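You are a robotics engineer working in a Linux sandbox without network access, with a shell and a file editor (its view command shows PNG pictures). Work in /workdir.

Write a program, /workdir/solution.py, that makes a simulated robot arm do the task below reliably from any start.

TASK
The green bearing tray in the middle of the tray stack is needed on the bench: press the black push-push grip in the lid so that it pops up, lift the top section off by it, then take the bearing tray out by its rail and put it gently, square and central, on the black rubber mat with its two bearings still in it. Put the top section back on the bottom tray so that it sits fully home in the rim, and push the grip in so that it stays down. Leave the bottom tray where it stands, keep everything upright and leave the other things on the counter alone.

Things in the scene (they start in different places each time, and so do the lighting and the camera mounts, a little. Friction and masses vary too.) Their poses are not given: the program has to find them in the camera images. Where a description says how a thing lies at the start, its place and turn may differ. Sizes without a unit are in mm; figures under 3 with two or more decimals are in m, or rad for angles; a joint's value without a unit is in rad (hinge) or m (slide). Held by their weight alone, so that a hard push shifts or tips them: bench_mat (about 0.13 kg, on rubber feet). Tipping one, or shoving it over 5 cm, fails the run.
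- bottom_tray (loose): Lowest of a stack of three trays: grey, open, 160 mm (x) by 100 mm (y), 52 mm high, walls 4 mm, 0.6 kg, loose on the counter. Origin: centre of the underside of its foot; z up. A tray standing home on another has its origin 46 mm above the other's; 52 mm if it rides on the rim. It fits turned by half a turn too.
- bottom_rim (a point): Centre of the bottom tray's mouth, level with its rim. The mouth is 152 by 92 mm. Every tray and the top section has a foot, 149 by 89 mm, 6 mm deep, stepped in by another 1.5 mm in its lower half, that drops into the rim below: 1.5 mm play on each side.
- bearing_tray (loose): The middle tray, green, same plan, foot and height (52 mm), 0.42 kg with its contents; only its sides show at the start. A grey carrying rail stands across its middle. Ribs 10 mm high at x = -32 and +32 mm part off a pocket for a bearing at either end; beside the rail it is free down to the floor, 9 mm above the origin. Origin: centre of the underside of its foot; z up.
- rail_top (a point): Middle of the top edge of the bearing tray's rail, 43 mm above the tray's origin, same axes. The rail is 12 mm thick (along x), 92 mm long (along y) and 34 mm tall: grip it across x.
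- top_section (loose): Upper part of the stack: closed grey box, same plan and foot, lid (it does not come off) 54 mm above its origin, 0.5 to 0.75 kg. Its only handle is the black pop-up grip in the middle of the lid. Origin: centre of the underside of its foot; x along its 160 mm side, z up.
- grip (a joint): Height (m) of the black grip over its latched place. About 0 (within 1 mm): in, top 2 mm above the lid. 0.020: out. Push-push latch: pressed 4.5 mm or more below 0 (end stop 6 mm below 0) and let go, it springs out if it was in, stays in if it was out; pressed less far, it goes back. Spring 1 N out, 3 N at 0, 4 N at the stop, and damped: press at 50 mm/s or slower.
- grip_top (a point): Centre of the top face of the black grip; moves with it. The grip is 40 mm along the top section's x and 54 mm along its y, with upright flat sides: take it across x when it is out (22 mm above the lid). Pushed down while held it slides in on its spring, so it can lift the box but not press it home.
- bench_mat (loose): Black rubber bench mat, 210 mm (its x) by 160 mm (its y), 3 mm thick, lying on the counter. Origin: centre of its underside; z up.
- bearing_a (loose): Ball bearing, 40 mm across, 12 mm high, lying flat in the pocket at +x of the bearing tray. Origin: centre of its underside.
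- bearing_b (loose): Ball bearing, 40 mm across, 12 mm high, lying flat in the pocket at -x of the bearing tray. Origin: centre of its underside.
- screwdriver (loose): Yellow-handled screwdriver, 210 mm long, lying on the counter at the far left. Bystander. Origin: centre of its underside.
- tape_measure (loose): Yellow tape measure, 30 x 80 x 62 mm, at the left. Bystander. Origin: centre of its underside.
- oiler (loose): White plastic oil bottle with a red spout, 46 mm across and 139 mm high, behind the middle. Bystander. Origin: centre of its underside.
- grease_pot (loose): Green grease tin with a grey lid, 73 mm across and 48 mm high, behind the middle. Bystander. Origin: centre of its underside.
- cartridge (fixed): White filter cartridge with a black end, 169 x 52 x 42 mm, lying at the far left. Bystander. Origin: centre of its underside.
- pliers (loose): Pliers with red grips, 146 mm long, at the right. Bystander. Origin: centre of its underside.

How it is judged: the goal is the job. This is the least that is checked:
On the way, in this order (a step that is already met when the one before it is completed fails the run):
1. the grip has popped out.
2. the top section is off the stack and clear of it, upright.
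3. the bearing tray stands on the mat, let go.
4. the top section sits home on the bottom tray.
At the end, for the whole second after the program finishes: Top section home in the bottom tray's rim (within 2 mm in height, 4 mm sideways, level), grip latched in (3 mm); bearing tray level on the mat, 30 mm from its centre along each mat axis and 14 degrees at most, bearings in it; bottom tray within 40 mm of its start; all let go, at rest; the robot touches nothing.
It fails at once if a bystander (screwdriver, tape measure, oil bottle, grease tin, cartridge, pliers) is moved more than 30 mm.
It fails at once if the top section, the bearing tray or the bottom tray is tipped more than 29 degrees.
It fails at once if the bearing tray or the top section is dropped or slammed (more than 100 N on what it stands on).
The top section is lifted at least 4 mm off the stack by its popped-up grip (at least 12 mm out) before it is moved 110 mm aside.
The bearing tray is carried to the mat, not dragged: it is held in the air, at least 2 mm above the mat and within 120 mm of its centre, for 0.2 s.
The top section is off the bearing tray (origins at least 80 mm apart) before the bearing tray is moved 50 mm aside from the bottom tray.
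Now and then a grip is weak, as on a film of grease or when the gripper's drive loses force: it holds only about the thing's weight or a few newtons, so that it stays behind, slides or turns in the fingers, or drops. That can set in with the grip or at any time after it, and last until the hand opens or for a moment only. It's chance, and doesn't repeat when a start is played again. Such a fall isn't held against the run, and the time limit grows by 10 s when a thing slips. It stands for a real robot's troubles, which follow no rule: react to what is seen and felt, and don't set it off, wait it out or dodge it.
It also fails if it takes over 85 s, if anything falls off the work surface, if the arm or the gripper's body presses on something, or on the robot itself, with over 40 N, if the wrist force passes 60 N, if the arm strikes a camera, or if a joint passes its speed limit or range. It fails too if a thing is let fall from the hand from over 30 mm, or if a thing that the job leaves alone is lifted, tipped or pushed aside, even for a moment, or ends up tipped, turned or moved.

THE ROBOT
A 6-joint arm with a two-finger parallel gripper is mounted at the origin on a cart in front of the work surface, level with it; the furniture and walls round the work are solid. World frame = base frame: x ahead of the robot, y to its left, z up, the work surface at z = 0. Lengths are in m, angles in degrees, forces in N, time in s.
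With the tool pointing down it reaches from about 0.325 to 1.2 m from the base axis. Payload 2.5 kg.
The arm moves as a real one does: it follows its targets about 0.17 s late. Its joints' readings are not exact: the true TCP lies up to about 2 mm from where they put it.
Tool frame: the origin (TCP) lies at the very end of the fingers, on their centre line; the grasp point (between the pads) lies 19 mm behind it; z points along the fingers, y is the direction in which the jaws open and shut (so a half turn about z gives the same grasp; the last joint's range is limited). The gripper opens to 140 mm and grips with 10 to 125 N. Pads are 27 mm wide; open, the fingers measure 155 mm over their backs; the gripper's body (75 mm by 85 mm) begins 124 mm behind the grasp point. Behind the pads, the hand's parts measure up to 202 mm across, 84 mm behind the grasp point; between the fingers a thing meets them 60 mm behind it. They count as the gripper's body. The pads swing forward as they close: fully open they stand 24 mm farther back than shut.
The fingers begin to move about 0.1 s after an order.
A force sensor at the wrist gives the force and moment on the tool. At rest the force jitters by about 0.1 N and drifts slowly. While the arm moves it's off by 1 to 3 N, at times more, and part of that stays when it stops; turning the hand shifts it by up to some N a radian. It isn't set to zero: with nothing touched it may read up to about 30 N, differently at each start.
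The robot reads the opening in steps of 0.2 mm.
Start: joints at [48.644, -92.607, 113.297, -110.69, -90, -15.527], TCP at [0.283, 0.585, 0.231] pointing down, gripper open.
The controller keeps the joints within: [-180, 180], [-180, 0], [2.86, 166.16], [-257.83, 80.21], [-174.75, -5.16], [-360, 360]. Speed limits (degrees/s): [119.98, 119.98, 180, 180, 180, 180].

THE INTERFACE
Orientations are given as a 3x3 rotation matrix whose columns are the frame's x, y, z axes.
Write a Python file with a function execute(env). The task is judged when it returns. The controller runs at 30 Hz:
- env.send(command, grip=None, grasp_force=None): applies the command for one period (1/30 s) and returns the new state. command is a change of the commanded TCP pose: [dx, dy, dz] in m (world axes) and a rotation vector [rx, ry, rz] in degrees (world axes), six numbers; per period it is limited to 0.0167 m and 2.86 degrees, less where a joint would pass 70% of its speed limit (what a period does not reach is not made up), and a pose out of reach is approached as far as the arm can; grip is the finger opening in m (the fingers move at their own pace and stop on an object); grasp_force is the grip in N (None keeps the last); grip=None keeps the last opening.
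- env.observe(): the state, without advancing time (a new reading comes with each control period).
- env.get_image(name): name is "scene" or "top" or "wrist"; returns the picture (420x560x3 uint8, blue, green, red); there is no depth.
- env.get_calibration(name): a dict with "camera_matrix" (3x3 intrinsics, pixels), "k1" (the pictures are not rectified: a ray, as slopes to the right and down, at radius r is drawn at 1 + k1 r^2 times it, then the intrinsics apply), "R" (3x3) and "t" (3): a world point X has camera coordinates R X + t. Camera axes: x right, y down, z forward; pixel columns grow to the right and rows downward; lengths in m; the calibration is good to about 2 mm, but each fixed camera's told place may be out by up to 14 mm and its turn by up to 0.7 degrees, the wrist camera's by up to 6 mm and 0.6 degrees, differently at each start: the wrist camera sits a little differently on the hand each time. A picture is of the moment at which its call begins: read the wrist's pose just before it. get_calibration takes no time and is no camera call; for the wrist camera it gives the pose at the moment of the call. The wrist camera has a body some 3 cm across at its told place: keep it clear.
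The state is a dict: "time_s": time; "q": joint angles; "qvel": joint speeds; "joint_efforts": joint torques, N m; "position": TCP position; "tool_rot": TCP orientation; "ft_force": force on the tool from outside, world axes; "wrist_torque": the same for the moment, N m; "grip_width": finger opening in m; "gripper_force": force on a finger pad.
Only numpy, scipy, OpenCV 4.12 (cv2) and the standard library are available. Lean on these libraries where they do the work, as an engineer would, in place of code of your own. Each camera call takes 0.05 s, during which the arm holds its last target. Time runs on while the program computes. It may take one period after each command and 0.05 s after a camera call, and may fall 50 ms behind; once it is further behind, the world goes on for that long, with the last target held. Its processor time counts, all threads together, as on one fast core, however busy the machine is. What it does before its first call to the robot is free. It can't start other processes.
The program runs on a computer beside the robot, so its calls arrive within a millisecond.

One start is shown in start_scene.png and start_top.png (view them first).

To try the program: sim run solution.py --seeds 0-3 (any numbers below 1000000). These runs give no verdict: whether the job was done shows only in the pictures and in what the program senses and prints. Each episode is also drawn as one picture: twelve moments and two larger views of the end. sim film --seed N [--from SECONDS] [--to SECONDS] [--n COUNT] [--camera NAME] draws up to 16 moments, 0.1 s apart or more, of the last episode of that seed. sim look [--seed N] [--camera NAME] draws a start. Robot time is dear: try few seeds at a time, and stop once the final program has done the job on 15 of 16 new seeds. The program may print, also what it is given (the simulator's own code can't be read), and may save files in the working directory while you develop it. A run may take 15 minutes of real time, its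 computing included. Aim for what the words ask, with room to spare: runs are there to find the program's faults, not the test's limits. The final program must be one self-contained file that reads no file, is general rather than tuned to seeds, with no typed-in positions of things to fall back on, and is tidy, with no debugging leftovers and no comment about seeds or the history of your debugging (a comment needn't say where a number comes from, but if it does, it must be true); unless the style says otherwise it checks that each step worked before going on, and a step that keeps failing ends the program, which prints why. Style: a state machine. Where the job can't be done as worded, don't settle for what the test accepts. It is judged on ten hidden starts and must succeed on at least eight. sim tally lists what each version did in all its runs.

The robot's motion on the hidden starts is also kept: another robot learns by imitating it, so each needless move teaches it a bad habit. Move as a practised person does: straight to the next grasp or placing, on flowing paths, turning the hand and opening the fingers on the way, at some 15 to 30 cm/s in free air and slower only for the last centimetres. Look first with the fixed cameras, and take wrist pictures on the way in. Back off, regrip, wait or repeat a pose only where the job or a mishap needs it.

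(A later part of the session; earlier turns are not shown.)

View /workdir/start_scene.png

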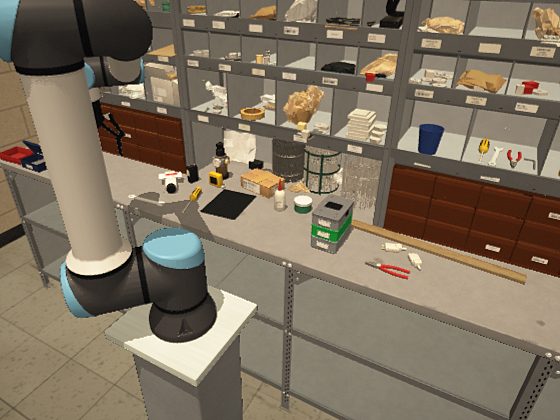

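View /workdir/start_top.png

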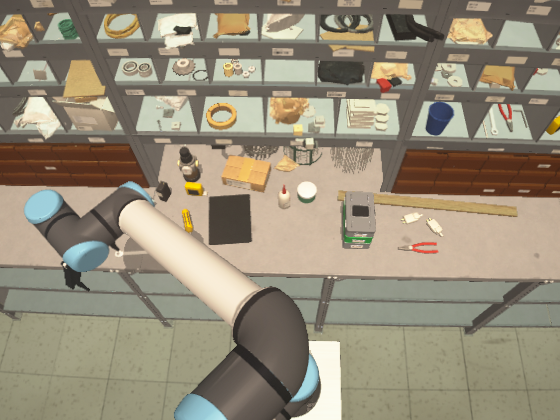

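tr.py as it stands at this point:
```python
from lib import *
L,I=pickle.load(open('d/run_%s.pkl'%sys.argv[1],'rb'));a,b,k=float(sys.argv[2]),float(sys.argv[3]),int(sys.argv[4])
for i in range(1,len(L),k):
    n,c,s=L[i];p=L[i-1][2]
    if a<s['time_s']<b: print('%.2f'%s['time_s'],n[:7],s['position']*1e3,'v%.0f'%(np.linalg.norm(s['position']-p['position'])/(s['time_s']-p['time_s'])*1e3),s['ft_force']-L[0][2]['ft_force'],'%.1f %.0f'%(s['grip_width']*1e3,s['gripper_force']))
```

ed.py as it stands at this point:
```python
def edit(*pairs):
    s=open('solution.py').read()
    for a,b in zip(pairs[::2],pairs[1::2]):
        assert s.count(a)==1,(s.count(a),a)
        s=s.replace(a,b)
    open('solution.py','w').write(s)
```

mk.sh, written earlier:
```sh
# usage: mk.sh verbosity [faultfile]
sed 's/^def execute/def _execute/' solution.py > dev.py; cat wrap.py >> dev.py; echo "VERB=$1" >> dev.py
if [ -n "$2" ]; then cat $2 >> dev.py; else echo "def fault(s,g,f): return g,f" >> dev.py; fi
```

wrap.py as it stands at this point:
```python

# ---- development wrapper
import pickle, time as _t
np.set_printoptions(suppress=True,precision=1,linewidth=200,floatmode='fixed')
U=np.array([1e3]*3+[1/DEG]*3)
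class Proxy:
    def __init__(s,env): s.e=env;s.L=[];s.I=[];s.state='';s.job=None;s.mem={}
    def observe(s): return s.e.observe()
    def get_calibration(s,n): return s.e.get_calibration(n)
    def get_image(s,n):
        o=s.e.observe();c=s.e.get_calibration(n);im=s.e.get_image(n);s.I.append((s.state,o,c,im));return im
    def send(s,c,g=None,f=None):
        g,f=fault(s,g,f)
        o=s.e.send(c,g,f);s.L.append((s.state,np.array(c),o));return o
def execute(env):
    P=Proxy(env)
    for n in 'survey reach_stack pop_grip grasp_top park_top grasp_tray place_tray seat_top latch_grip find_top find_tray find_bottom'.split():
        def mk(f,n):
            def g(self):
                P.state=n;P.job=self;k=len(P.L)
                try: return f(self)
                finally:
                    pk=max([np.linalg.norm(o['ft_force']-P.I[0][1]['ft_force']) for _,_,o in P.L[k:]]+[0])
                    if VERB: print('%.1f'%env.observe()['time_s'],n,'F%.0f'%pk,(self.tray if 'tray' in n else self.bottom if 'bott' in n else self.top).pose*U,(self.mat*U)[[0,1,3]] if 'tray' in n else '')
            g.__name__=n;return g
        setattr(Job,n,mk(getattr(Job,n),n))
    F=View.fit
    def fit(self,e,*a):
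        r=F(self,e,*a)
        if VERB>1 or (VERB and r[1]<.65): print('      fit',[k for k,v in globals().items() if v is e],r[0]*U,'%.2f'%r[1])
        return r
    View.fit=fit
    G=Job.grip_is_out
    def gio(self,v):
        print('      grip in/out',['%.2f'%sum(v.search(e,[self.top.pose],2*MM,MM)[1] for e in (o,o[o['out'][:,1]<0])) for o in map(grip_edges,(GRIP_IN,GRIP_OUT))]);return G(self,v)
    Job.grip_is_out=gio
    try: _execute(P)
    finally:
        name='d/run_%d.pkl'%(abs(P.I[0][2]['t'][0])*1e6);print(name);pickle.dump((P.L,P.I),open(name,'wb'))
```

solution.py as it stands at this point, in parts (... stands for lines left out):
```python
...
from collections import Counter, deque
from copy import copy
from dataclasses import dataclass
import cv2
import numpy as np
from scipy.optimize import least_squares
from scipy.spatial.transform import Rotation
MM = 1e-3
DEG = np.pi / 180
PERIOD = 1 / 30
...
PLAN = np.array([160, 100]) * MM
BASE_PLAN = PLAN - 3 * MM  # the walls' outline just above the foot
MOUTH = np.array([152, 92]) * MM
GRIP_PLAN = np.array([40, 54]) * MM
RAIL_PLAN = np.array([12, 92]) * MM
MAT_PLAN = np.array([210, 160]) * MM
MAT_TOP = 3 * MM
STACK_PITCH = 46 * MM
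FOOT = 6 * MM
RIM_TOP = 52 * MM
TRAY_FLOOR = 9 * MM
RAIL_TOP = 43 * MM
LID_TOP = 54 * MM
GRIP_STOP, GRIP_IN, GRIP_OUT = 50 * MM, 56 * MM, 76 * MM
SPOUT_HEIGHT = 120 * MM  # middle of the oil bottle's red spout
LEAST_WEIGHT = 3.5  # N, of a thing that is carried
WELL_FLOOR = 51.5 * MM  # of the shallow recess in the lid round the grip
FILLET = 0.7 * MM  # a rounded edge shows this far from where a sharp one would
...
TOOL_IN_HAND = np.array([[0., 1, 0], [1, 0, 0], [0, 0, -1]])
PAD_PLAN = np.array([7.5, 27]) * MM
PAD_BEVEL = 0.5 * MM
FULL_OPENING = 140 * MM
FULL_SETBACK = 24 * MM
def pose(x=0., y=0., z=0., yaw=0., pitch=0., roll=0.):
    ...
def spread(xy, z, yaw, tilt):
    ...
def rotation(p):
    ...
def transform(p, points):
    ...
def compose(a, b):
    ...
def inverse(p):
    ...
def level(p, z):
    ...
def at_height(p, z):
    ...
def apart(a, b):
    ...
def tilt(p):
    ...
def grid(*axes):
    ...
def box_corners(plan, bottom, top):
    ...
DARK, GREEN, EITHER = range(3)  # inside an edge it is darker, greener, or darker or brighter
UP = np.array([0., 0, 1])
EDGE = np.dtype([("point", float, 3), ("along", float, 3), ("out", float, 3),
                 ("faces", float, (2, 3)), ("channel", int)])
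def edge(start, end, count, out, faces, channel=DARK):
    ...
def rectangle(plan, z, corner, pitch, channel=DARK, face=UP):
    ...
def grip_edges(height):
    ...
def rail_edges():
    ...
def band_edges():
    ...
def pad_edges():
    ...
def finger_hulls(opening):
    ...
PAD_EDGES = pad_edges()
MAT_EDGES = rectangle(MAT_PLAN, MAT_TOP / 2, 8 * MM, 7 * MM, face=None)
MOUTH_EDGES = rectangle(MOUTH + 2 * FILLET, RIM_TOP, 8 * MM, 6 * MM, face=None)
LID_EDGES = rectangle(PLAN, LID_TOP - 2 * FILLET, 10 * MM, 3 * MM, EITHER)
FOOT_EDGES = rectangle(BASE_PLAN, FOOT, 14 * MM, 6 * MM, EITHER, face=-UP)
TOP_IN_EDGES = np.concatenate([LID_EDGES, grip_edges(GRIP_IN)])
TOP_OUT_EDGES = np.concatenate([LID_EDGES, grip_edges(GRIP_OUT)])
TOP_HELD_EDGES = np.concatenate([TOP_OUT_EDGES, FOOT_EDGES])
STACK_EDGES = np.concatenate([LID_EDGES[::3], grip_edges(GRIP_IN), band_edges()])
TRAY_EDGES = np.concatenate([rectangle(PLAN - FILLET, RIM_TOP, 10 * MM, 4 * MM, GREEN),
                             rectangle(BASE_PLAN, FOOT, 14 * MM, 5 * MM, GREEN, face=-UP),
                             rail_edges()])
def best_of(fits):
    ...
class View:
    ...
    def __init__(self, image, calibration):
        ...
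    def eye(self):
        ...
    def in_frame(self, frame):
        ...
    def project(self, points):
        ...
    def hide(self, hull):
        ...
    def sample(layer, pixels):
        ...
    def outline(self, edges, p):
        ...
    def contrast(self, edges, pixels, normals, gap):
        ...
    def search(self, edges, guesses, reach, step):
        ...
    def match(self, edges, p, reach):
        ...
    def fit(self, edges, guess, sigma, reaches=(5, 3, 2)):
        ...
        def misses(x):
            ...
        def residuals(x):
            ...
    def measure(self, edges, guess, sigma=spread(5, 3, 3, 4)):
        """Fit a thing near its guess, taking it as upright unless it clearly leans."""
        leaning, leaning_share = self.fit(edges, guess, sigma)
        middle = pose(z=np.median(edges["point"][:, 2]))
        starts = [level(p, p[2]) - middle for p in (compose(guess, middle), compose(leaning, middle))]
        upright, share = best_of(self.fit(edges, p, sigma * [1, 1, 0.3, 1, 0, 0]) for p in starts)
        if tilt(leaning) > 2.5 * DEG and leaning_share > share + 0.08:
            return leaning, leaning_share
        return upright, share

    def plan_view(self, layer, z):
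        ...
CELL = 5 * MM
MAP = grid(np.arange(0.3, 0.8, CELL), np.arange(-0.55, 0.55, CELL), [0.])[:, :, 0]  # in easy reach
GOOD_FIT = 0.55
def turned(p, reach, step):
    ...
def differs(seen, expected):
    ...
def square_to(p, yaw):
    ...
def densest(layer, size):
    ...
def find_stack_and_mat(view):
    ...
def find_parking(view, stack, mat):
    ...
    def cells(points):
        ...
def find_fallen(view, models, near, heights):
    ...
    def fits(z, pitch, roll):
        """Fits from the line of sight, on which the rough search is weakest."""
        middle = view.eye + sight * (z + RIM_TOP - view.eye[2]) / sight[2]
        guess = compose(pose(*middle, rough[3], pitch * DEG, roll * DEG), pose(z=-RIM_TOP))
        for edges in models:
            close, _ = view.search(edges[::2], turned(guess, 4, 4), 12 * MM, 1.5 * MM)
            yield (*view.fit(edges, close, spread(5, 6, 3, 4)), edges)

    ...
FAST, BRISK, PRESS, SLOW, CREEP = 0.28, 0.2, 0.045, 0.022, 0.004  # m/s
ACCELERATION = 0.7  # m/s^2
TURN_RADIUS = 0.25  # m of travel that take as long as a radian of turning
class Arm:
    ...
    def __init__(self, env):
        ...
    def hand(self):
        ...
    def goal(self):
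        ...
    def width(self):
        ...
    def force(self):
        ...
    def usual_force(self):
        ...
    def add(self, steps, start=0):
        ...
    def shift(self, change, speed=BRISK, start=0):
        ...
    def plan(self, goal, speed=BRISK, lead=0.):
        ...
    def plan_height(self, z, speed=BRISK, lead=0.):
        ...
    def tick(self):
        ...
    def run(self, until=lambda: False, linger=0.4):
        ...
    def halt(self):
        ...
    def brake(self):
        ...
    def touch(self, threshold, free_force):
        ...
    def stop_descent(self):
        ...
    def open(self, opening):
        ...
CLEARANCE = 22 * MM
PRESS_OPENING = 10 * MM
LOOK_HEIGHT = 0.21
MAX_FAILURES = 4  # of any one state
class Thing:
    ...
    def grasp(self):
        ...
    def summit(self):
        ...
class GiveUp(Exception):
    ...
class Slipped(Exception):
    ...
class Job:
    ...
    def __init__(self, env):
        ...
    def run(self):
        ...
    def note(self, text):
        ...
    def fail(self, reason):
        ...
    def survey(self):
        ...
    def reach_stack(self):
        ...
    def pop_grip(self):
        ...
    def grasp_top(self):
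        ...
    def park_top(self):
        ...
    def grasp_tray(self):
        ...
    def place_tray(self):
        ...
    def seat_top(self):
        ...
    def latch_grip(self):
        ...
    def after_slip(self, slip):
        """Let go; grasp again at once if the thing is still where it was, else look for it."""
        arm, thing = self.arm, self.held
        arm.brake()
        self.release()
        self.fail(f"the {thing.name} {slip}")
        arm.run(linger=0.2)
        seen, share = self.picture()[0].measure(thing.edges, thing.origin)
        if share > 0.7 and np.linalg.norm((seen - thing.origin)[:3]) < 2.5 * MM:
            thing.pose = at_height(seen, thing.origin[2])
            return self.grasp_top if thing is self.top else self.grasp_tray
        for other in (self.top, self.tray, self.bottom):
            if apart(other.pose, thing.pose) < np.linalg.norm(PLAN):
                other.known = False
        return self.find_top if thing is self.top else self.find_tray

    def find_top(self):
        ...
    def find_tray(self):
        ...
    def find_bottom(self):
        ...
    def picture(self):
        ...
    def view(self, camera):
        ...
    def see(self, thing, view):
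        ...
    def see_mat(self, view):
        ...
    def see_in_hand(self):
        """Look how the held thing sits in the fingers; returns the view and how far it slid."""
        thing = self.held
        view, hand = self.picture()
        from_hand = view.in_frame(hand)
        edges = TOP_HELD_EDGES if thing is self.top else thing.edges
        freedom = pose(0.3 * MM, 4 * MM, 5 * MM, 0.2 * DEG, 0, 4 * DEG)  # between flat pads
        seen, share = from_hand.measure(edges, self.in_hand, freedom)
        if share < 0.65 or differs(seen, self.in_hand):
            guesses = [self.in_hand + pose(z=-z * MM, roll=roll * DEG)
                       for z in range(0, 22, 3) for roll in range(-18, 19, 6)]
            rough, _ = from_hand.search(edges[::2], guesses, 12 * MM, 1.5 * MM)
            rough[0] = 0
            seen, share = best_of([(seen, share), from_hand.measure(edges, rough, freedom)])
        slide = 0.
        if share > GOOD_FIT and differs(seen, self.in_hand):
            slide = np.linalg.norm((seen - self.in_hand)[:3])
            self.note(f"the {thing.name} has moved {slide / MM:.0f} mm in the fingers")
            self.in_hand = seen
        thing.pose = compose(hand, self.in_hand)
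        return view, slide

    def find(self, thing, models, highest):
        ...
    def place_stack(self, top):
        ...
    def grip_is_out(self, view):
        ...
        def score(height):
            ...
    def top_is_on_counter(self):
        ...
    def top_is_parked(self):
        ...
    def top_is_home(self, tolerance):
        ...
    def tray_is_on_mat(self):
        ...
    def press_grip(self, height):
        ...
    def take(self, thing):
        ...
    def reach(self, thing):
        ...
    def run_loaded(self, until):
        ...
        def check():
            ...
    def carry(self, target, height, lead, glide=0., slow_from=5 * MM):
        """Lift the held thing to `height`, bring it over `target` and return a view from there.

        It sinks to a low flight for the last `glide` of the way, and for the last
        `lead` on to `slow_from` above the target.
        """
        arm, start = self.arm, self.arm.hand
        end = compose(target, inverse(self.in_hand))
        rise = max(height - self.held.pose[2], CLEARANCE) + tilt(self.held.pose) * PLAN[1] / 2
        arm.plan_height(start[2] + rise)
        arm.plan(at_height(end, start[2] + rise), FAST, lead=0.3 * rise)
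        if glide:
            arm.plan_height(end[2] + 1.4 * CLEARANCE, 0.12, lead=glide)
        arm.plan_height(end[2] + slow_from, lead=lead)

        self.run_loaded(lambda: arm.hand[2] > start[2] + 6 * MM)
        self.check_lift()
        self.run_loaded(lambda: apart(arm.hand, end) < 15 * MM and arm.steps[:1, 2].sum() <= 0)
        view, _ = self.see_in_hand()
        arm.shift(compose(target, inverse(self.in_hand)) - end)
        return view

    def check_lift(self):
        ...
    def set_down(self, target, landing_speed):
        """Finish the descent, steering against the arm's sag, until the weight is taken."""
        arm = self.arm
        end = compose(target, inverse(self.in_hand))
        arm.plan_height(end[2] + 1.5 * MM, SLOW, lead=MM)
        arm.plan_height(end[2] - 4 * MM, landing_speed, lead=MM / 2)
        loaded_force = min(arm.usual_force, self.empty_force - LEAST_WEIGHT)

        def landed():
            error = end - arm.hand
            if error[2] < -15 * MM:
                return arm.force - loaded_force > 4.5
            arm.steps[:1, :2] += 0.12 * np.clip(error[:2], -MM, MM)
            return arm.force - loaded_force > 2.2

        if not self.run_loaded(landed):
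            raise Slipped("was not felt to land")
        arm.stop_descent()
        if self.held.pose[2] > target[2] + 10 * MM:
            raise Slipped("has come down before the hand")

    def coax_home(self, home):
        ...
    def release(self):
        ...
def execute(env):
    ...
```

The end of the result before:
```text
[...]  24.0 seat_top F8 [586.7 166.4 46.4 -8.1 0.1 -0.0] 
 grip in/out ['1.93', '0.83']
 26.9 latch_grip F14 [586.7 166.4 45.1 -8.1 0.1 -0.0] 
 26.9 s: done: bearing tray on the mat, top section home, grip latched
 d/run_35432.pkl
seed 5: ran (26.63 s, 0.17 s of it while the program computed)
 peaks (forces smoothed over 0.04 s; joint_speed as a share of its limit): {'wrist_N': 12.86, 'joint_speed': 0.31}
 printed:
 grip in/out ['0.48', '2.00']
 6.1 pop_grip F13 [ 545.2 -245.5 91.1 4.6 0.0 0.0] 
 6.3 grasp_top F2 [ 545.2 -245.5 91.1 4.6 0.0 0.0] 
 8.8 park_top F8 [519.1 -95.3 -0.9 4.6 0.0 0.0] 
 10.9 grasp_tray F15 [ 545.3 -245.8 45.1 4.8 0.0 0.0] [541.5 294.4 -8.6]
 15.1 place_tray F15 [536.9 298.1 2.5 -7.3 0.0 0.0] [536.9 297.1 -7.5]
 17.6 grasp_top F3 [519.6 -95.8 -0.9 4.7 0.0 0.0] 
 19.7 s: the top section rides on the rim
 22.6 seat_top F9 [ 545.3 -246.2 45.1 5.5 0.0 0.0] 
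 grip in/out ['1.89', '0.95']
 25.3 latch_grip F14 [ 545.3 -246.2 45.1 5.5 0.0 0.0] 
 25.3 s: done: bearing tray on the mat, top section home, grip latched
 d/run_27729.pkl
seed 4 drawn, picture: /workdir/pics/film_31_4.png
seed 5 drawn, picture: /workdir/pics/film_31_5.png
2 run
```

```bash
cd /workdir; python3 tr.py 28810 14.6 15.2 1|tr -s ' ';echo; python3 tr.py 28810 16.35 16.9 1|tr -s ' ';echo; python3 tr.py 12281 10.8 11.4 1|tr -s ' '; python3 - <<'E'
from ed import edit
s=open('solution.py').read()
def between(a,b): i=s.index(a); return s[i:s.index(b,i)]
edit(between("        arm.run(linger=0.2)\n","        for other in"),'''        if apart(arm.hand, thing.origin) < 15 * MM:
            arm.run(linger=0.2)
            seen, share = self.picture()[0].measure(thing.edges, thing.origin)
            if share > 0.7 and not differs(seen, thing.origin):
                thing.pose = at_height(seen, thing.origin[2])
                return self.grasp_top if thing is self.top else self.grasp_tray
''',
between("        slide = 0.\n","        thing.pose = compose(hand, self.in_hand)"),'''        slide = 0.
        if share > GOOD_FIT and differs(seen, self.in_hand):
            slide = np.linalg.norm((seen - self.in_hand)[:3])
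            self.note(f"the {thing.name} has moved {slide / MM:.0f} mm in the fingers")
            self.in_hand = seen
        elif share > GOOD_FIT and thing is self.tray:
            self.in_hand[2] = seen[2]  # it lands without a spring, so every millimetre counts
''',
"        return view, slide","        if -self.in_hand[2] > thing.height:\n            raise Slipped(\"has fallen\")\n        return view, slide",
"end[2] + 1.5 * MM, SLOW","end[2] + 2 * MM, SLOW")
E
sed -i 's/VERB and r\[1\]<.65/VERB and r[1]<.65 and not P.state.startswith("find")/' wrap.py; sh mk.sh 1; sim run dev.py --seeds 3|tr -s ' '
```

```text
14.63 grasp_t [583.7 148.3 62.4] v4 [-0.1 -0.1 -0.1] 19.9 0
14.67 grasp_t [583.7 148.4 62.2] v4 [ 0.4 -0.1 2.5] 11.7 3
14.70 grasp_t [583.9 148.3 62.4] v9 [-1.0 0.3 5.8] 11.0 26
14.73 place_t [583.9 148.3 62.3] v2 [-1.6 -0.1 4.5] 11.0 25
14.77 place_t [583.9 148.3 62.4] v2 [-1.7 -0.0 4.8] 11.0 25
14.80 place_t [583.9 148.3 62.3] v1 [-0.5 -0.1 2.1] 11.0 25
14.83 place_t [583.8 148.3 62.4] v3 [ 0.2 0.0 -4.1] 11.0 25
14.87 place_t [583.6 148.3 62.7] v12 [-0.2 -0.2 -3.2] 11.0 25
14.90 place_t [583.4 148.3 63.6] v27 [ 0.0 -0.4 -3.1] 11.0 24
14.93 place_t [583.4 148.3 65.3] v50 [ 0.4 -0.4 -2.6] 11.4 13
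14.97 place_t [583.4 148.3 67.7] v74 [-0.0 -0.1 -1.6] 11.4 10
15.00 place_t [583.4 148.3 71.1] v101 [-0.4 -0.4 -2.1] 11.4 9
15.13 place_t [583.9 148.4 86.7] v117 [-1.8 0.7 0.8] 11.4 5
15.17 place_t [584.0 148.4 89.1] v71 [-0.7 0.7 0.9] 7.6 0

16.38 grasp_t [583.8 147.9 62.4] v5 [-0.3 -0.1 0.0] 28.2 0
16.42 grasp_t [583.8 147.9 62.3] v3 [-0.2 -0.2 0.1] 19.9 0
16.45 grasp_t [583.8 147.9 62.2] v2 [ 0.0 -0.1 2.5] 11.7 3
16.48 grasp_t [584.0 147.9 62.3] v7 [-0.6 0.3 5.2] 11.0 26
16.52 place_t [584.0 147.9 62.3] v1 [-1.2 0.2 3.9] 11.0 25
16.55 place_t [584.0 147.9 62.3] v0 [-1.4 0.1 3.9] 11.0 25
16.58 place_t [584.0 147.9 62.3] v1 [0.1 0.1 1.1] 11.0 25
16.62 place_t [583.9 147.9 62.4] v4 [ 0.2 -0.1 -4.2] 11.0 25
16.65 place_t [583.6 147.9 62.6] v12 [-0.2 0.0 -5.1] 11.0 25
16.68 place_t [583.4 147.9 63.4] v25 [-0.7 0.2 -5.4] 11.0 25
16.72 place_t [583.2 147.9 65.0] v48 [-0.3 0.8 -5.8] 11.0 25
16.75 place_t [583.1 148.0 67.5] v73 [-0.3 0.2 -5.6] 11.0 25
16.78 place_t [583.1 148.0 70.7] v99 [-0.5 0.3 -5.3] 11.0 25
16.87 place_t [583.4 148.0 81.3] v126 [ 0.4 -0.3 -2.7] 11.0 25

10.81 grasp_t [ 550.7 -252.7 62.3] v5 [-0.3 0.1 -0.3] 19.9 0
10.84 grasp_t [ 550.7 -252.7 62.2] v3 [-7.0 1.7 9.0] 11.7 6
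10.88 grasp_t [ 550.8 -252.8 62.3] v6 [-0.6 0.5 4.8] 11.0 25
10.91 place_t [ 550.8 -252.8 62.2] v2 [-1.8 0.8 4.6] 11.0 25
10.94 place_t [ 550.9 -252.8 62.3] v1 [-1.9 1.0 4.9] 11.0 25
10.97 place_t [ 550.9 -252.8 62.3] v2 [-0.8 0.2 2.2] 11.0 25
11.01 place_t [ 550.8 -252.7 62.4] v5 [ 0.3 -0.3 -4.1] 11.0 24
11.04 place_t [ 550.6 -252.6 62.6] v11 [ 0.3 -0.1 -3.0] 11.0 24
11.07 place_t [ 550.5 -252.5 63.6] v29 [ 0.2 0.3 -3.7] 11.0 24
11.11 place_t [ 550.5 -252.4 65.2] v49 [ 0.2 0.0 -3.5] 11.0 23
11.14 place_t [ 550.4 -252.4 67.7] v75 [ 0.4 0.0 -4.0] 10.8 23
11.18 place_t [ 550.4 -252.4 71.1] v100 [ 0.4 0.6 -3.7] 10.8 23
11.26 place_t [ 550.6 -252.6 81.7] v128 [-0.9 0.1 -1.3] 10.3 23
11.29 place_t [ 550.8 -252.7 85.4] v112 [-1.4 -0.1 -1.2] 10.1 23
11.32 place_t [ 550.9 -252.9 88.3] v85 [-3.2 1.8 11.0] 8.0 17
11.36 place_t [ 551.1 -252.9 90.4] v64 [-0.3 0.2 1.1] 0.9 0
11.39 place_t [ 551.1 -253.0 91.8] v42 [-0.2 -0.1 0.3] 0.0 0
seed 3: ran (23.95 s, 0.17 s of it while the program computed)
 peaks (forces smoothed over 0.04 s; joint_speed as a share of its limit): {'wrist_N': 12.04, 'joint_speed': 0.31}
 printed:
 0.3 survey F0 [ 554.6 -264.8 92.0 4.5 0.0 0.0] 
 3.8 reach_stack F3 [ 551.0 -252.4 91.8 3.5 0.0 0.0] 
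 grip in/out ['0.51', '2.00']
 6.2 pop_grip F13 [ 550.7 -252.7 91.0 3.4 0.0 0.0] 
 6.4 grasp_top F2 [ 550.7 -252.7 91.0 3.4 0.0 0.0] 
 8.8 park_top F9 [ 516.2 -107.5 -1.0 3.5 0.0 0.0] 
 10.9 grasp_tray F12 [ 550.7 -252.7 45.0 3.4 0.0 0.0] [509.9 250.5 -5.9]
 15.1 place_tray F12 [514.2 250.5 2.8 -5.5 0.0 0.0] [513.8 249.8 -5.6]
 17.5 grasp_top F3 [ 516.7 -107.9 -1.0 3.4 0.0 0.0] 
 19.8 seat_top F9 [ 550.8 -252.8 45.6 3.4 0.1 0.1] 
 grip in/out ['2.00', '0.72']
 22.6 latch_grip F14 [ 550.8 -252.8 45.1 3.4 0.1 0.1] 
 22.6 s: done: bearing tray on the mat, top section home, grip latched
 d/run_12281.pkl
seed 3 drawn, picture: /workdir/pics/film_32_3.png
1 run
```

```bash
cd /workdir; python3 - <<'E'
from ed import edit
edit("arm.hand[2] > start[2] + 6 * MM","arm.hand[2] > start[2] + max(6 * MM, 0.2 * rise)")
E
awk 'length>100{print FILENAME": "FNR}' solution.py; python3 -m pyflakes solution.py 2>&1 | head -3; wc -l solution.py; sed -n '1,50p;/^# -* the job/,$p' solution.py
```

```text
solution.py: 353
1119 solution.py
"""Take the bearing tray out of the tray stack, put it on the mat, close the stack.

The fixed cameras give a first pose of the stack and the mat. Edge models fitted
to wrist pictures refine it on the way in, and the wrist force tells when a thing
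is pressed, carried, lost or set down. The job itself is the state machine `Job`.

A pose is [x, y, z, yaw, pitch, roll] in metres and radians. The hand frame has
its origin at the TCP, x along the jaws and z up the fingers, so that it is
parallel to the frame of the thing it holds.
"""
from collections import Counter, deque
from copy import copy
from dataclasses import dataclass

import cv2
import numpy as np
from scipy.optimize import least_squares
from scipy.spatial.transform import Rotation

MM = 1e-3
DEG = np.pi / 180
PERIOD = 1 / 30

# The things.
PLAN = np.array([160, 100]) * MM
BASE_PLAN = PLAN - 3 * MM  # the walls' outline just above the foot
MOUTH = np.array([152, 92]) * MM
GRIP_PLAN = np.array([40, 54]) * MM
RAIL_PLAN = np.array([12, 92]) * MM
MAT_PLAN = np.array([210, 160]) * MM
MAT_TOP = 3 * MM
STACK_PITCH = 46 * MM
FOOT = 6 * MM
RIM_TOP = 52 * MM
TRAY_FLOOR = 9 * MM
RAIL_TOP = 43 * MM
LID_TOP = 54 * MM
GRIP_STOP, GRIP_IN, GRIP_OUT = 50 * MM, 56 * MM, 76 * MM
SPOUT_HEIGHT = 120 * MM  # middle of the oil bottle's red spout
LEAST_WEIGHT = 3.5  # N, of a thing that is carried
WELL_FLOOR = 51.5 * MM  # of the shallow recess in the lid round the grip
FILLET = 0.7 * MM  # a rounded edge shows this far from where a sharp one would

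# The gripper.
TOOL_IN_HAND = np.array([[0., 1, 0], [1, 0, 0], [0, 0, -1]])
PAD_PLAN = np.array([7.5, 27]) * MM
PAD_BEVEL = 0.5 * MM
FULL_OPENING = 140 * MM
FULL_SETBACK = 24 * MM

# ------------------------------------------------------------------- the job

CLEARANCE = 22 * MM
PRESS_OPENING = 10 * MM
LOOK_HEIGHT = 0.21
MAX_FAILURES = 4  # of any one state


@dataclass(eq=False)
class Thing:
    name: str
    edges: np.ndarray
    height: float  # of its highest part
    grasp_height: float = 0.  # of the TCP over its origin
    handle: float = 0.  # thickness between the pads
    opening: float = 0.
    squeeze: float = 0.
    pose: np.ndarray = None
    origin: np.ndarray = None  # where it was last picked up
    known: bool = True  # false once a mishap may have moved it

    @property
    def grasp(self):
        return compose(self.pose, pose(z=self.grasp_height))

    @property
    def summit(self):
        return self.pose[2] + self.height


class GiveUp(Exception):
    """The job cannot be finished."""


class Slipped(Exception):
    """The thing being carried is no longer safely in the hand."""


class Job:
    """The state machine. Each state is a method that returns the next state, or None at the end.

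    survey > pop_grip > grasp_top > park_top > grasp_tray > place_tray
           > grasp_top > seat_top > latch_grip
    A mishap leads to find_top, find_tray or find_bottom and from there back into this order.
    """

    def __init__(self, env):
        self.env = env
        self.arm = Arm(env)
        self.top = Thing("top section", TOP_OUT_EDGES, GRIP_OUT, grasp_height=LID_TOP + 4 * MM,
                         handle=GRIP_PLAN[0], opening=66 * MM, squeeze=50)
        self.tray = Thing("bearing tray", TRAY_EDGES, RIM_TOP, grasp_height=17 * MM,
                          handle=RAIL_PLAN[0], opening=34 * MM, squeeze=24)
        self.bottom = Thing("bottom tray", MOUTH_EDGES, RIM_TOP)
        self.mat = None
        self.parking = None
        self.mount = pose()  # where the wrist camera, as told, sees the hand frame
        self.counter = 0.  # height of the counter as the arm reads it
        self.held, self.in_hand = None, None
        self.empty_force = None
        self.stack_whole = True
        self.tray_placed = False
        self.state, self.failures = self.survey, Counter()

    def run(self):
        while self.state:
            try:
                self.state = self.state()
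            except Slipped as slip:
                self.state = self.after_slip(slip)

    def note(self, text):
        print(f"{self.arm.state['time_s']:.1f} s: {text}")

    def fail(self, reason):
        """Count a failure of the present state; give up if it keeps failing."""
        name = self.state.__name__
        self.note(f"{name}: {reason}")
        self.failures[name] += 1
        if self.failures[name] >= MAX_FAILURES:
            raise GiveUp(f"{name} keeps failing: {reason}")

    # States of the job.

    def survey(self):
        """Find the things with a fixed camera, and the wrist camera's mount from the pads."""
        for camera in ("top", "scene"):
            view = self.view(camera)
            found = find_stack_and_mat(view)
            self.parking = find_parking(view, *found) if found else None
            if self.parking is not None:
                break
        else:
            self.fail("cannot make out the stack, the mat and a free place between them")
            return self.survey
        self.top.pose, self.mat = found

        hand = self.arm.hand
        view = self.view("wrist").in_frame(hand)
        rough, _ = view.search(PAD_EDGES, [pose(z=z * MM) for z in range(-6, 7, 3)], 10 * MM, MM)
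        self.mount, share = view.fit(PAD_EDGES, rough, spread(4, 4, 0.5, 0.5))
        if share < GOOD_FIT:
            self.fail("cannot make out the finger pads")
            return self.survey
        return self.reach_stack

    def reach_stack(self):
        """Fly to the grip, sharpening the stack's pose with two wrist pictures."""
        arm, top = self.arm, self.top
        surveyed = top.pose
        arm.plan(level(top.pose, top.pose[2] + GRIP_IN + 65 * MM), FAST)
        arm.plan_height(top.pose[2] + GRIP_IN + 12 * MM, 0.1, lead=25 * MM)
        for distance, reach, turn in ((70 * MM, 40 * MM, 15), (25 * MM, 6 * MM, 0)):
            arm.run(lambda: apart(arm.hand, top.pose) < distance)
            view, _ = self.picture()
            rough, _ = view.search(TOP_IN_EDGES[::2], turned(top.pose, turn, 5), reach, 2 * MM)
            seen, share = view.fit(TOP_IN_EDGES, rough, spread(3, 0.3, 3, 0))
            if share > GOOD_FIT:
                arm.shift(level(seen - top.pose, 0))
                top.pose = level(seen, seen[2])
        if top.pose is surveyed:
            self.fail("the wrist camera does not find the grip")
            return self.reach_stack
        # The fixed camera is out by about as much at the other places.
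        error = pose(*(top.pose - surveyed)[:2])
        self.mat, self.parking = self.mat + error, self.parking + error
        self.parking[3] = top.pose[3]
        self.place_stack(top.pose)
        return self.pop_grip

    def pop_grip(self):
        """Press the grip to its stop, then open the fingers so that it rises between them."""
        arm, top = self.arm, self.top
        if not self.press_grip(GRIP_IN):
            return self.find_top
        arm.plan(top.grasp, PRESS)
        arm.run(linger=0)
        arm.open(top.opening)
        for _ in range(4):
            arm.run(linger=0.15)
            view, _ = self.picture()
            if self.grip_is_out(view):
                seen, share = view.fit(top.edges, top.pose, spread(2, 1, 1, 0))
                if self.stack_whole:
                    self.place_stack(level((seen + top.pose) / 2, top.pose[2])
                                     if share > GOOD_FIT else top.pose)
                return self.grasp_top
        self.fail("the grip has not popped out")
        return self.find_top

    def grasp_top(self):
        if self.tray_placed and not self.tray.known:
            return self.find_tray
        if self.tray_placed and not self.bottom.known and self.top_is_on_counter():
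            return self.find_bottom
        if not self.top.known:
            return self.find_top
        if not self.take(self.top):
            return self.grasp_top
        return self.seat_top if self.tray_placed and self.bottom.known else self.park_top

    def park_top(self):
        """Stand the top section on the free counter beside the stack."""
        self.stack_whole = False
        under = self.bottom if self.tray_placed else self.tray
        target = level(self.parking, self.counter)
        self.carry(target, under.summit + CLEARANCE, lead=25 * MM)
        self.set_down(target, SLOW)
        self.release()
        if abs(self.top.pose[2] - self.counter) > 4 * MM:
            self.fail("the top section did not land on the counter as expected")
            return self.find_top
        self.top.pose = level(self.top.pose, self.counter)
        return self.grasp_top if self.tray_placed else self.grasp_tray

    def grasp_tray(self):
        if not self.tray.known:
            return self.find_tray
        if not self.take(self.tray):
            return self.grasp_tray
        if self.bottom.known and apart(self.tray.pose, self.bottom.pose) < 3 * MM:
            # The tray stands in the bottom tray, so its fit counts for that one too.
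            self.bottom.pose = level((self.tray.pose + self.bottom.pose) / 2, self.counter)
        return self.place_tray

    def place_tray(self):
        """Carry the tray over the parked top section and put it on the middle of the mat."""
        arm, tray = self.arm, self.tray
        target = level(self.mat, self.counter + MAT_TOP)
        past_top = apart(self.top.pose, target) - 1.4 * PLAN[1]  # of the way, before the mat
        if apart(tray.pose, target) < past_top:
            view = self.carry(target, target[2] + CLEARANCE, lead=6 * MM)
        elif past_top > 80 * MM:
            view = self.carry(target, self.top.summit + CLEARANCE, lead=6 * MM, glide=past_top)
        else:
            view = self.carry(target, self.top.summit + CLEARANCE, lead=25 * MM)
        self.see_mat(view)
        aimed, target = target, level(self.mat, target[2])
        arm.shift(target - aimed)
        self.set_down(target, CREEP)
        self.release()

        clear = self.top.summit + CLEARANCE
        arm.plan_height(clear)
        arm.run(lambda: arm.command[2] > clear - 30 * MM)
        if self.see(tray, self.picture()[0]) and self.tray_is_on_mat():
            self.tray_placed = True
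            return self.grasp_top
        self.fail("the bearing tray is not seen square on the mat")
        return self.find_tray

    def seat_top(self):
        """Lower the top section's foot into the bottom tray's rim."""
        home = self.bottom.pose + pose(z=STACK_PITCH)
        self.carry(home, self.bottom.summit + CLEARANCE, lead=4 * MM, slow_from=9 * MM)
        self.set_down(home, SLOW)
        if not self.top_is_home(2 * MM):
            self.see_in_hand()
        if self.top.pose[2] > home[2] + 2 * MM:
            self.note("the top section rides on the rim")
            self.coax_home(home)
        self.release()
        return self.latch_grip

    def latch_grip(self):
        """Push the grip in; the height of its stop shows whether the top section is home."""
        arm, top = self.arm, self.top
        arm.plan(compose(top.pose, pose(z=GRIP_OUT + 6 * MM)))
        arm.run(lambda: arm.hand[2] > top.summit - 2 * MM)
        if not self.press_grip(GRIP_OUT):
            return self.find_top
        arm.plan_height(top.pose[2] + GRIP_IN, PRESS)
        arm.plan_height(top.summit + 30 * MM, lead=2 * MM)
        arm.run(lambda: arm.hand[2] > top.pose[2] + GRIP_IN)
        arm.opening = top.opening
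        arm.run(linger=0.25)
        if not self.top_is_home(MM):
            self.fail("the top section is not home")
            self.bottom.known = False
            return self.find_top
        if self.grip_is_out(self.picture()[0]):
            self.fail("the grip has not stayed in")
            return self.latch_grip
        return None

    # States after a mishap.

    def after_slip(self, slip):
        """Let go; grasp again at once if the thing is still where it was, else look for it."""
        arm, thing = self.arm, self.held
        arm.brake()
        self.release()
        self.fail(f"the {thing.name} {slip}")
        if apart(arm.hand, thing.origin) < 15 * MM:
            arm.run(linger=0.2)
            seen, share = self.picture()[0].measure(thing.edges, thing.origin)
            if share > 0.7 and not differs(seen, thing.origin):
                thing.pose = at_height(seen, thing.origin[2])
                return self.grasp_top if thing is self.top else self.grasp_tray
        for other in (self.top, self.tray, self.bottom):
            if apart(other.pose, thing.pose) < np.linalg.norm(PLAN):
                other.known = False
        return self.find_top if thing is self.top else self.find_tray

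    def find_top(self):
        top = self.top
        out = self.grip_is_out(self.find(top, (TOP_OUT_EDGES, TOP_IN_EDGES), 2 * STACK_PITCH))
        if not self.tray_placed and self.top_is_parked():
            top.known = out
            return self.grasp_tray
        if not out:
            self.arm.plan(compose(top.pose, pose(z=GRIP_OUT + 6 * MM)))
            return self.pop_grip
        return self.latch_grip if self.tray_placed and self.top_is_home(2 * MM) else self.grasp_top

    def find_tray(self):
        view = self.find(self.tray, (TRAY_EDGES,), GRIP_OUT)
        if apart(self.tray.pose, self.mat) < 40 * MM:
            self.see_mat(view)
        self.tray_placed = self.tray_is_on_mat()
        return self.grasp_top if self.tray_placed else self.grasp_tray

    def find_bottom(self):
        self.find(self.bottom, (MOUTH_EDGES,), 0)
        self.bottom.pose = level(self.bottom.pose, self.counter)
        return self.grasp_top

    # Looking.

    def picture(self):
        """A wrist view, corrected for the camera's mount, and the hand's pose in it."""
        hand, width = self.arm.hand, self.env.observe()["grip_width"]
        view = self.view("wrist").in_frame(compose(hand, self.mount))
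        for hull in finger_hulls(width):
            view.hide(hull)
        return view.in_frame(inverse(hand)), hand

    def view(self, camera):
        calibration = self.env.get_calibration(camera)
        return View(self.env.get_image(camera), calibration)

    def see(self, thing, view):
        """Check that a thing is about where it should be, and refine its pose."""
        seen, share = view.measure(thing.edges, thing.pose)
        if share > GOOD_FIT:
            felt_height_holds = abs(seen[2] - thing.pose[2]) < 2.5 * MM
            thing.pose = at_height(seen, thing.pose[2]) if felt_height_holds else seen
        return share > GOOD_FIT

    def see_mat(self, view):
        view.hide(transform(self.tray.pose, box_corners(PLAN + 6 * MM, 0, RIM_TOP)))
        guess = level(self.mat, self.counter)
        rough, _ = view.search(MAT_EDGES, turned(guess, 2, 2), 20 * MM, 2 * MM)
        seen, share = view.fit(MAT_EDGES, rough, spread(3, 0.3, 2, 0))
        if share > GOOD_FIT:
            self.mat = level(seen, self.counter)

    def see_in_hand(self):
        """Look how the held thing sits in the fingers; returns the view and how far it slid."""
        thing = self.held
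        view, hand = self.picture()
        from_hand = view.in_frame(hand)
        edges = TOP_HELD_EDGES if thing is self.top else thing.edges
        freedom = pose(0.3 * MM, 4 * MM, 5 * MM, 0.2 * DEG, 0, 4 * DEG)  # between flat pads
        seen, share = from_hand.measure(edges, self.in_hand, freedom)
        if share < 0.65 or differs(seen, self.in_hand):
            guesses = [self.in_hand + pose(z=-z * MM, roll=roll * DEG)
                       for z in range(0, 22, 3) for roll in range(-18, 19, 6)]
            rough, _ = from_hand.search(edges[::2], guesses, 12 * MM, 1.5 * MM)
            rough[0] = 0
            seen, share = best_of([(seen, share), from_hand.measure(edges, rough, freedom)])
        slide = 0.
        if share > GOOD_FIT and differs(seen, self.in_hand):
            slide = np.linalg.norm((seen - self.in_hand)[:3])
            self.note(f"the {thing.name} has moved {slide / MM:.0f} mm in the fingers")
            self.in_hand = seen
        elif share > GOOD_FIT and thing is self.tray:
            self.in_hand[2] = seen[2]  # it lands without a spring, so every millimetre counts
        thing.pose = compose(hand, self.in_hand)
        if -self.in_hand[2] > thing.height:
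            raise Slipped("has fallen")
        return view, slide

    def find(self, thing, models, highest):
        """Look down on where a thing was last and find it afresh; returns the view."""
        arm, last = self.arm, thing.pose
        arm.plan_height(LOOK_HEIGHT)
        arm.plan(level(last, LOOK_HEIGHT), FAST, lead=30 * MM)
        arm.run(lambda: arm.hand[2] > LOOK_HEIGHT - 60 * MM)
        arm.opening = FULL_OPENING
        arm.run(linger=0.3)
        view, _ = self.picture()
        heights = self.counter + np.arange(0, highest + 20 * MM, STACK_PITCH / 4)
        seen, share = find_fallen(view, models, last, heights)
        if share < GOOD_FIT or tilt(seen) > 29 * DEG:
            raise GiveUp(f"the {thing.name} is not found standing upright")
        thing.pose, thing.known = square_to(seen, 0), True
        return view

    def place_stack(self, top):
        """Take the whole stack's place, and the counter's height, from the top section's pose."""
        self.counter = top[2] - 2 * STACK_PITCH
        for tier, thing in enumerate((self.bottom, self.tray, self.top)):
            thing.pose = level(top, self.counter + tier * STACK_PITCH)

    def grip_is_out(self, view):
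        """Compare the two outlines; they differ most at the edge away from the camera."""
        def score(height):
            outline = grip_edges(height)
            far_edge = outline[outline["out"][:, 1] < 0]
            return sum(view.search(edges, [self.top.pose], 2 * MM, MM)[1]
                       for edges in (outline, far_edge))

        return score(GRIP_OUT) > score(GRIP_IN)

    def top_is_on_counter(self):
        return self.top.pose[2] < self.counter + 6 * MM and tilt(self.top.pose) < 3 * DEG

    def top_is_parked(self):
        return self.top_is_on_counter() and apart(self.top.pose, self.parking) < 20 * MM

    def top_is_home(self, tolerance):
        return (apart(self.top.pose, self.bottom.pose) < 8 * MM
                and abs(self.top.pose[2] - self.counter - STACK_PITCH) < tolerance)

    def tray_is_on_mat(self):
        tray = self.tray.pose
        return (apart(tray, self.mat) < 10 * MM and abs(tray[3] - self.mat[3]) < 4 * DEG
                and abs(tray[2] - self.counter - MAT_TOP) < 4 * MM and tilt(tray) < 4 * DEG)

    # Handling.

    def press_grip(self, height):
        """From just above the grip, `height` over its origin, push it to its end stop."""
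        arm, top = self.arm, self.top
        free_force = arm.usual_force
        arm.opening, arm.squeeze = PRESS_OPENING, 20
        arm.plan(compose(top.pose, pose(z=GRIP_STOP + 2 * MM)), PRESS, lead=2 * MM)
        arm.plan(compose(top.pose, pose(z=GRIP_STOP - 6 * MM)), 1.5 * CREEP, lead=MM)
        hand = arm.touch(6.5, free_force)
        if hand is None:
            self.fail("the grip's end stop was not felt")
            return False
        top.pose = at_height(top.pose, compose(hand, pose(z=-GRIP_STOP))[2])
        return True

    def take(self, thing):
        """Go to a thing's handle, checking its pose on the way, and close on it."""
        arm = self.arm
        if np.linalg.norm((thing.grasp - arm.goal)[:3]) > 2 * MM and not self.reach(thing):
            thing.known = False
            return False
        self.empty_force = np.median(list(arm.forces)[-5:])
        arm.opening, arm.squeeze = 0., thing.squeeze
        firm = arm.run(lambda: arm.state["gripper_force"] > 0.8 * thing.squeeze, linger=0.6)
        thing.known = abs(arm.width - thing.handle) < 6 * MM
        if not (firm and thing.known):
            arm.open(thing.opening)
            self.fail(f"no firm hold on the {thing.name}")
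            return False
        thing.origin = thing.pose
        # The pads centre the handle and turn it square to themselves.
        self.held, self.in_hand = thing, compose(inverse(arm.hand), thing.pose) * [0, 1, 1, 0, 0, 1]
        return True

    def reach(self, thing):
        """Bring the open fingers up, over and down round a thing's handle."""
        arm = self.arm
        above = compose(thing.pose, pose(z=thing.height + CLEARANCE))
        if apart(arm.goal, above) < 5 * MM:
            arm.opening = thing.opening
            arm.plan(thing.grasp)
        else:
            clear = max(self.top.summit, self.tray.summit) + CLEARANCE
            if arm.goal[2] < clear - MM:
                arm.plan_height(clear)
            arm.plan(above, FAST, lead=20 * MM)
            arm.plan(thing.grasp, lead=10 * MM)
            left = min(self.top, self.tray, key=lambda other: apart(other.pose, arm.hand))
            arm.run(lambda: arm.hand[2] > left.summit + 3 * MM)
            arm.opening = thing.opening
            arm.run(lambda: np.linalg.norm((arm.hand - above)[:3]) < 25 * MM)
            if not self.see(thing, self.picture()[0]):
                arm.brake()
                self.fail(f"the {thing.name} is not where it was")
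                return False
            arm.shift(thing.grasp - arm.goal)
        free_force = arm.usual_force
        arm.run(lambda: arm.force - free_force > 8 or arm.hand[2] < thing.grasp[2] + 2.5 * MM)
        if arm.force - free_force > 8:
            arm.stop_descent()
            self.fail(f"the fingers met something on the way to the {thing.name}")
            return False
        return True

    def run_loaded(self, until):
        """Like Arm.run, but follows the held thing and raises Slipped if it leaves the fingers."""
        def check():
            if self.arm.width < self.held.handle - 7 * MM:
                raise Slipped("has slipped out of the fingers")
            self.held.pose = compose(self.arm.hand, self.in_hand)
            return until()

        return self.arm.run(check)

    def carry(self, target, height, lead, glide=0., slow_from=5 * MM):
        """Lift the held thing to `height`, bring it over `target` and return a view from there.

        It sinks to a low flight for the last `glide` of the way, and for the last
        `lead` on to `slow_from` above the target.
        """
        arm, start = self.arm, self.arm.hand
        end = compose(target, inverse(self.in_hand))
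        rise = max(height - self.held.pose[2], CLEARANCE) + tilt(self.held.pose) * PLAN[1] / 2
        arm.plan_height(start[2] + rise)
        arm.plan(at_height(end, start[2] + rise), FAST, lead=0.3 * rise)
        if glide:
            arm.plan_height(end[2] + 1.4 * CLEARANCE, 0.12, lead=glide)
        arm.plan_height(end[2] + slow_from, lead=lead)

        self.run_loaded(lambda: arm.hand[2] > start[2] + max(6 * MM, 0.2 * rise))
        self.check_lift()
        self.run_loaded(lambda: apart(arm.hand, end) < 15 * MM and arm.steps[:1, 2].sum() <= 0)
        view, _ = self.see_in_hand()
        arm.shift(compose(target, inverse(self.in_hand)) - end)
        return view

    def check_lift(self):
        """Put the thing back and raise Slipped unless it is felt and seen to come along."""
        arm, origin = self.arm, self.held.origin
        weight = self.empty_force - np.mean(list(arm.forces)[-2:])
        _, slide = self.see_in_hand()
        firm = arm.state["gripper_force"] > 0.6 * self.held.squeeze
        if firm and weight > 1.5 and slide < 3.5 * MM:
            return
        arm.halt()
        arm.plan(at_height(compose(origin, inverse(self.in_hand)), arm.goal[2]))
        self.run_loaded(lambda: abs(arm.hand[2] - arm.goal[2]) < MM)
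        self.see_in_hand()
        self.run_loaded(lambda: True)
        if self.held.pose[2] > origin[2] + 3 * MM:
            over = compose(origin, inverse(self.in_hand))
            arm.plan(at_height(over, min(over[2] + 5 * MM, arm.goal[2])), PRESS)
            self.set_down(origin, CREEP)
        raise Slipped("slides in the fingers")

    def set_down(self, target, landing_speed):
        """Finish the descent, steering against the arm's sag, until the weight is taken."""
        arm = self.arm
        end = compose(target, inverse(self.in_hand))
        arm.plan_height(end[2] + 2 * MM, SLOW, lead=MM)
        arm.plan_height(end[2] - 4 * MM, landing_speed, lead=MM / 2)
        loaded_force = min(arm.usual_force, self.empty_force - LEAST_WEIGHT)

        def landed():
            error = end - arm.hand
            if error[2] < -15 * MM:
                return arm.force - loaded_force > 4.5
            arm.steps[:1, :2] += 0.12 * np.clip(error[:2], -MM, MM)
            return arm.force - loaded_force > 2.2

        if not self.run_loaded(landed):
            raise Slipped("was not felt to land")
        arm.stop_descent()
        if self.held.pose[2] > target[2] + 10 * MM:
            raise Slipped("has come down before the hand")

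    def coax_home(self, home):
        """Circle the top section on the rim until it drops in and hangs on the grip again."""
        arm = self.arm
        arm.plan(compose(home + pose(z=1.5 * MM), inverse(self.in_hand)), SLOW)
        arm.run(linger=0.25)
        phase = np.linspace(0, 1, 90)
        spiral = 4.5 * MM * phase * np.exp(6j * np.pi * phase)
        arm.steps = np.array([pose(step.real, step.imag) for step in np.diff(spiral)])
        if self.run_loaded(lambda: self.empty_force - max(list(arm.forces)[-3:]) > 4):
            arm.halt()
            arm.plan(arm.hand - pose(z=2 * MM), SLOW)
            self.run_loaded(lambda: False)
            self.top.pose[2] = home[2]
            self.bottom.pose = level(self.top.pose, self.counter)

    def release(self):
        self.arm.open(self.held.opening)
        self.held = None


def execute(env):
    job = Job(env)
    try:
        job.run()
        job.note("done: bearing tray on the mat, top section home, grip latched")
    except GiveUp as reason:
        job.note(f"giving up: {reason}")
```

```bash
cd /workdir; python3 - <<'E'
from ed import edit
edit("        self.run_loaded(lambda: True)\n","",
"""survey > pop_grip > grasp_top""","""survey > reach_stack > pop_grip > grasp_top""",
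"starts = [level(p, p[2]) - middle for p in (compose(guess, middle), compose(leaning, middle))]","centres = compose(guess, middle), compose(leaning, middle)\n        starts = [level(centre, centre[2]) - middle for centre in centres]",
"        past_top = apart(self.top.pose, target) - 1.4 * PLAN[1]  # of the way, before the mat\n","        # The last stretch of the way is clear of the top section and can be flown low.\n        past_top = apart(self.top.pose, target) - 1.4 * PLAN[1]\n",
"            self.run_loaded(lambda: False)\n","            self.run_loaded()\n","def run_loaded(self, until):","def run_loaded(self, until=lambda: False):",
'"""Fits from the line of sight, on which the rough search is weakest."""','"""Fits that start on the line of sight, along which the rough pose is unsure."""')
E
sim run solution.py --seeds 100-107 | grep -v drawn
```

```text
seed 100: ran (28.01 s, 0.62 s of it while the program computed)
  peaks (forces smoothed over 0.04 s; joint_speed as a share of its limit): {'wrist_N': 12.28, 'joint_speed': 0.25}
  printed:
    2.2 s: reach_stack: the wrist camera does not find the grip
    10.8 s: the bearing tray has moved 2 mm in the fingers
    14.2 s: place_tray: the bearing tray is not seen square on the mat
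    18.7 s: the top section has moved 4 mm in the fingers
    21.0 s: seat_top: the top section slides in the fingers
    26.7 s: done: bearing tray on the mat, top section home, grip latched
seed 101: ran (22.01 s, 0.19 s of it while the program computed)
  peaks (forces smoothed over 0.04 s; joint_speed as a share of its limit): {'wrist_N': 13.57, 'joint_speed': 0.3}
  printed:
    20.7 s: done: bearing tray on the mat, top section home, grip latched
seed 102: ran (21.63 s, 0.15 s of it while the program computed)
  peaks (forces smoothed over 0.04 s; joint_speed as a share of its limit): {'wrist_N': 13.34, 'joint_speed': 0.28}
  printed:
    20.3 s: done: bearing tray on the mat, top section home, grip latched
seed 103: ran (22.82 s, 0.2 s of it while the program computed)
  peaks (forces smoothed over 0.04 s; joint_speed as a share of its limit): {'wrist_N': 14.62, 'joint_speed': 0.33}
  printed:
    21.5 s: done: bearing tray on the mat, top section home, grip latched
seed 104: ran (21.67 s, 0.16 s of it while the program computed)
  peaks (forces smoothed over 0.04 s; joint_speed as a share of its limit): {'wrist_N': 13.76, 'joint_speed': 0.25}
  printed:
    20.3 s: done: bearing tray on the mat, top section home, grip latched
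seed 105: ran (21.93 s, 0.18 s of it while the program computed)
  peaks (forces smoothed over 0.04 s; joint_speed as a share of its limit): {'wrist_N': 11.95, 'joint_speed': 0.26}
  printed:
    20.6 s: done: bearing tray on the mat, top section home, grip latched
seed 106: ran (23.91 s, 0.23 s of it while the program computed)
  peaks (forces smoothed over 0.04 s; joint_speed as a share of its limit): {'wrist_N': 14.88, 'joint_speed': 0.31}
  printed:
    22.6 s: done: bearing tray on the mat, top section home, grip latched
seed 107: ran (3.06 s, 1.36 s of it while the program computed)
  peaks (forces smoothed over 0.04 s; joint_speed as a share of its limit): {'wrist_N': 0.03, 'joint_speed': 0.0}
  printed:
    0.0 s: survey: cannot make out the stack, the mat and a free place between them
    0.0 s: survey: cannot make out the stack, the mat and a free place between them
    0.0 s: survey: cannot make out the stack, the mat and a free place between them
    0.0 s: survey: cannot make out the stack, the mat and a free place between them
    0.0 s: giving up: survey keeps failing: cannot make out the stack, the mat and a free place between them
8 run
```

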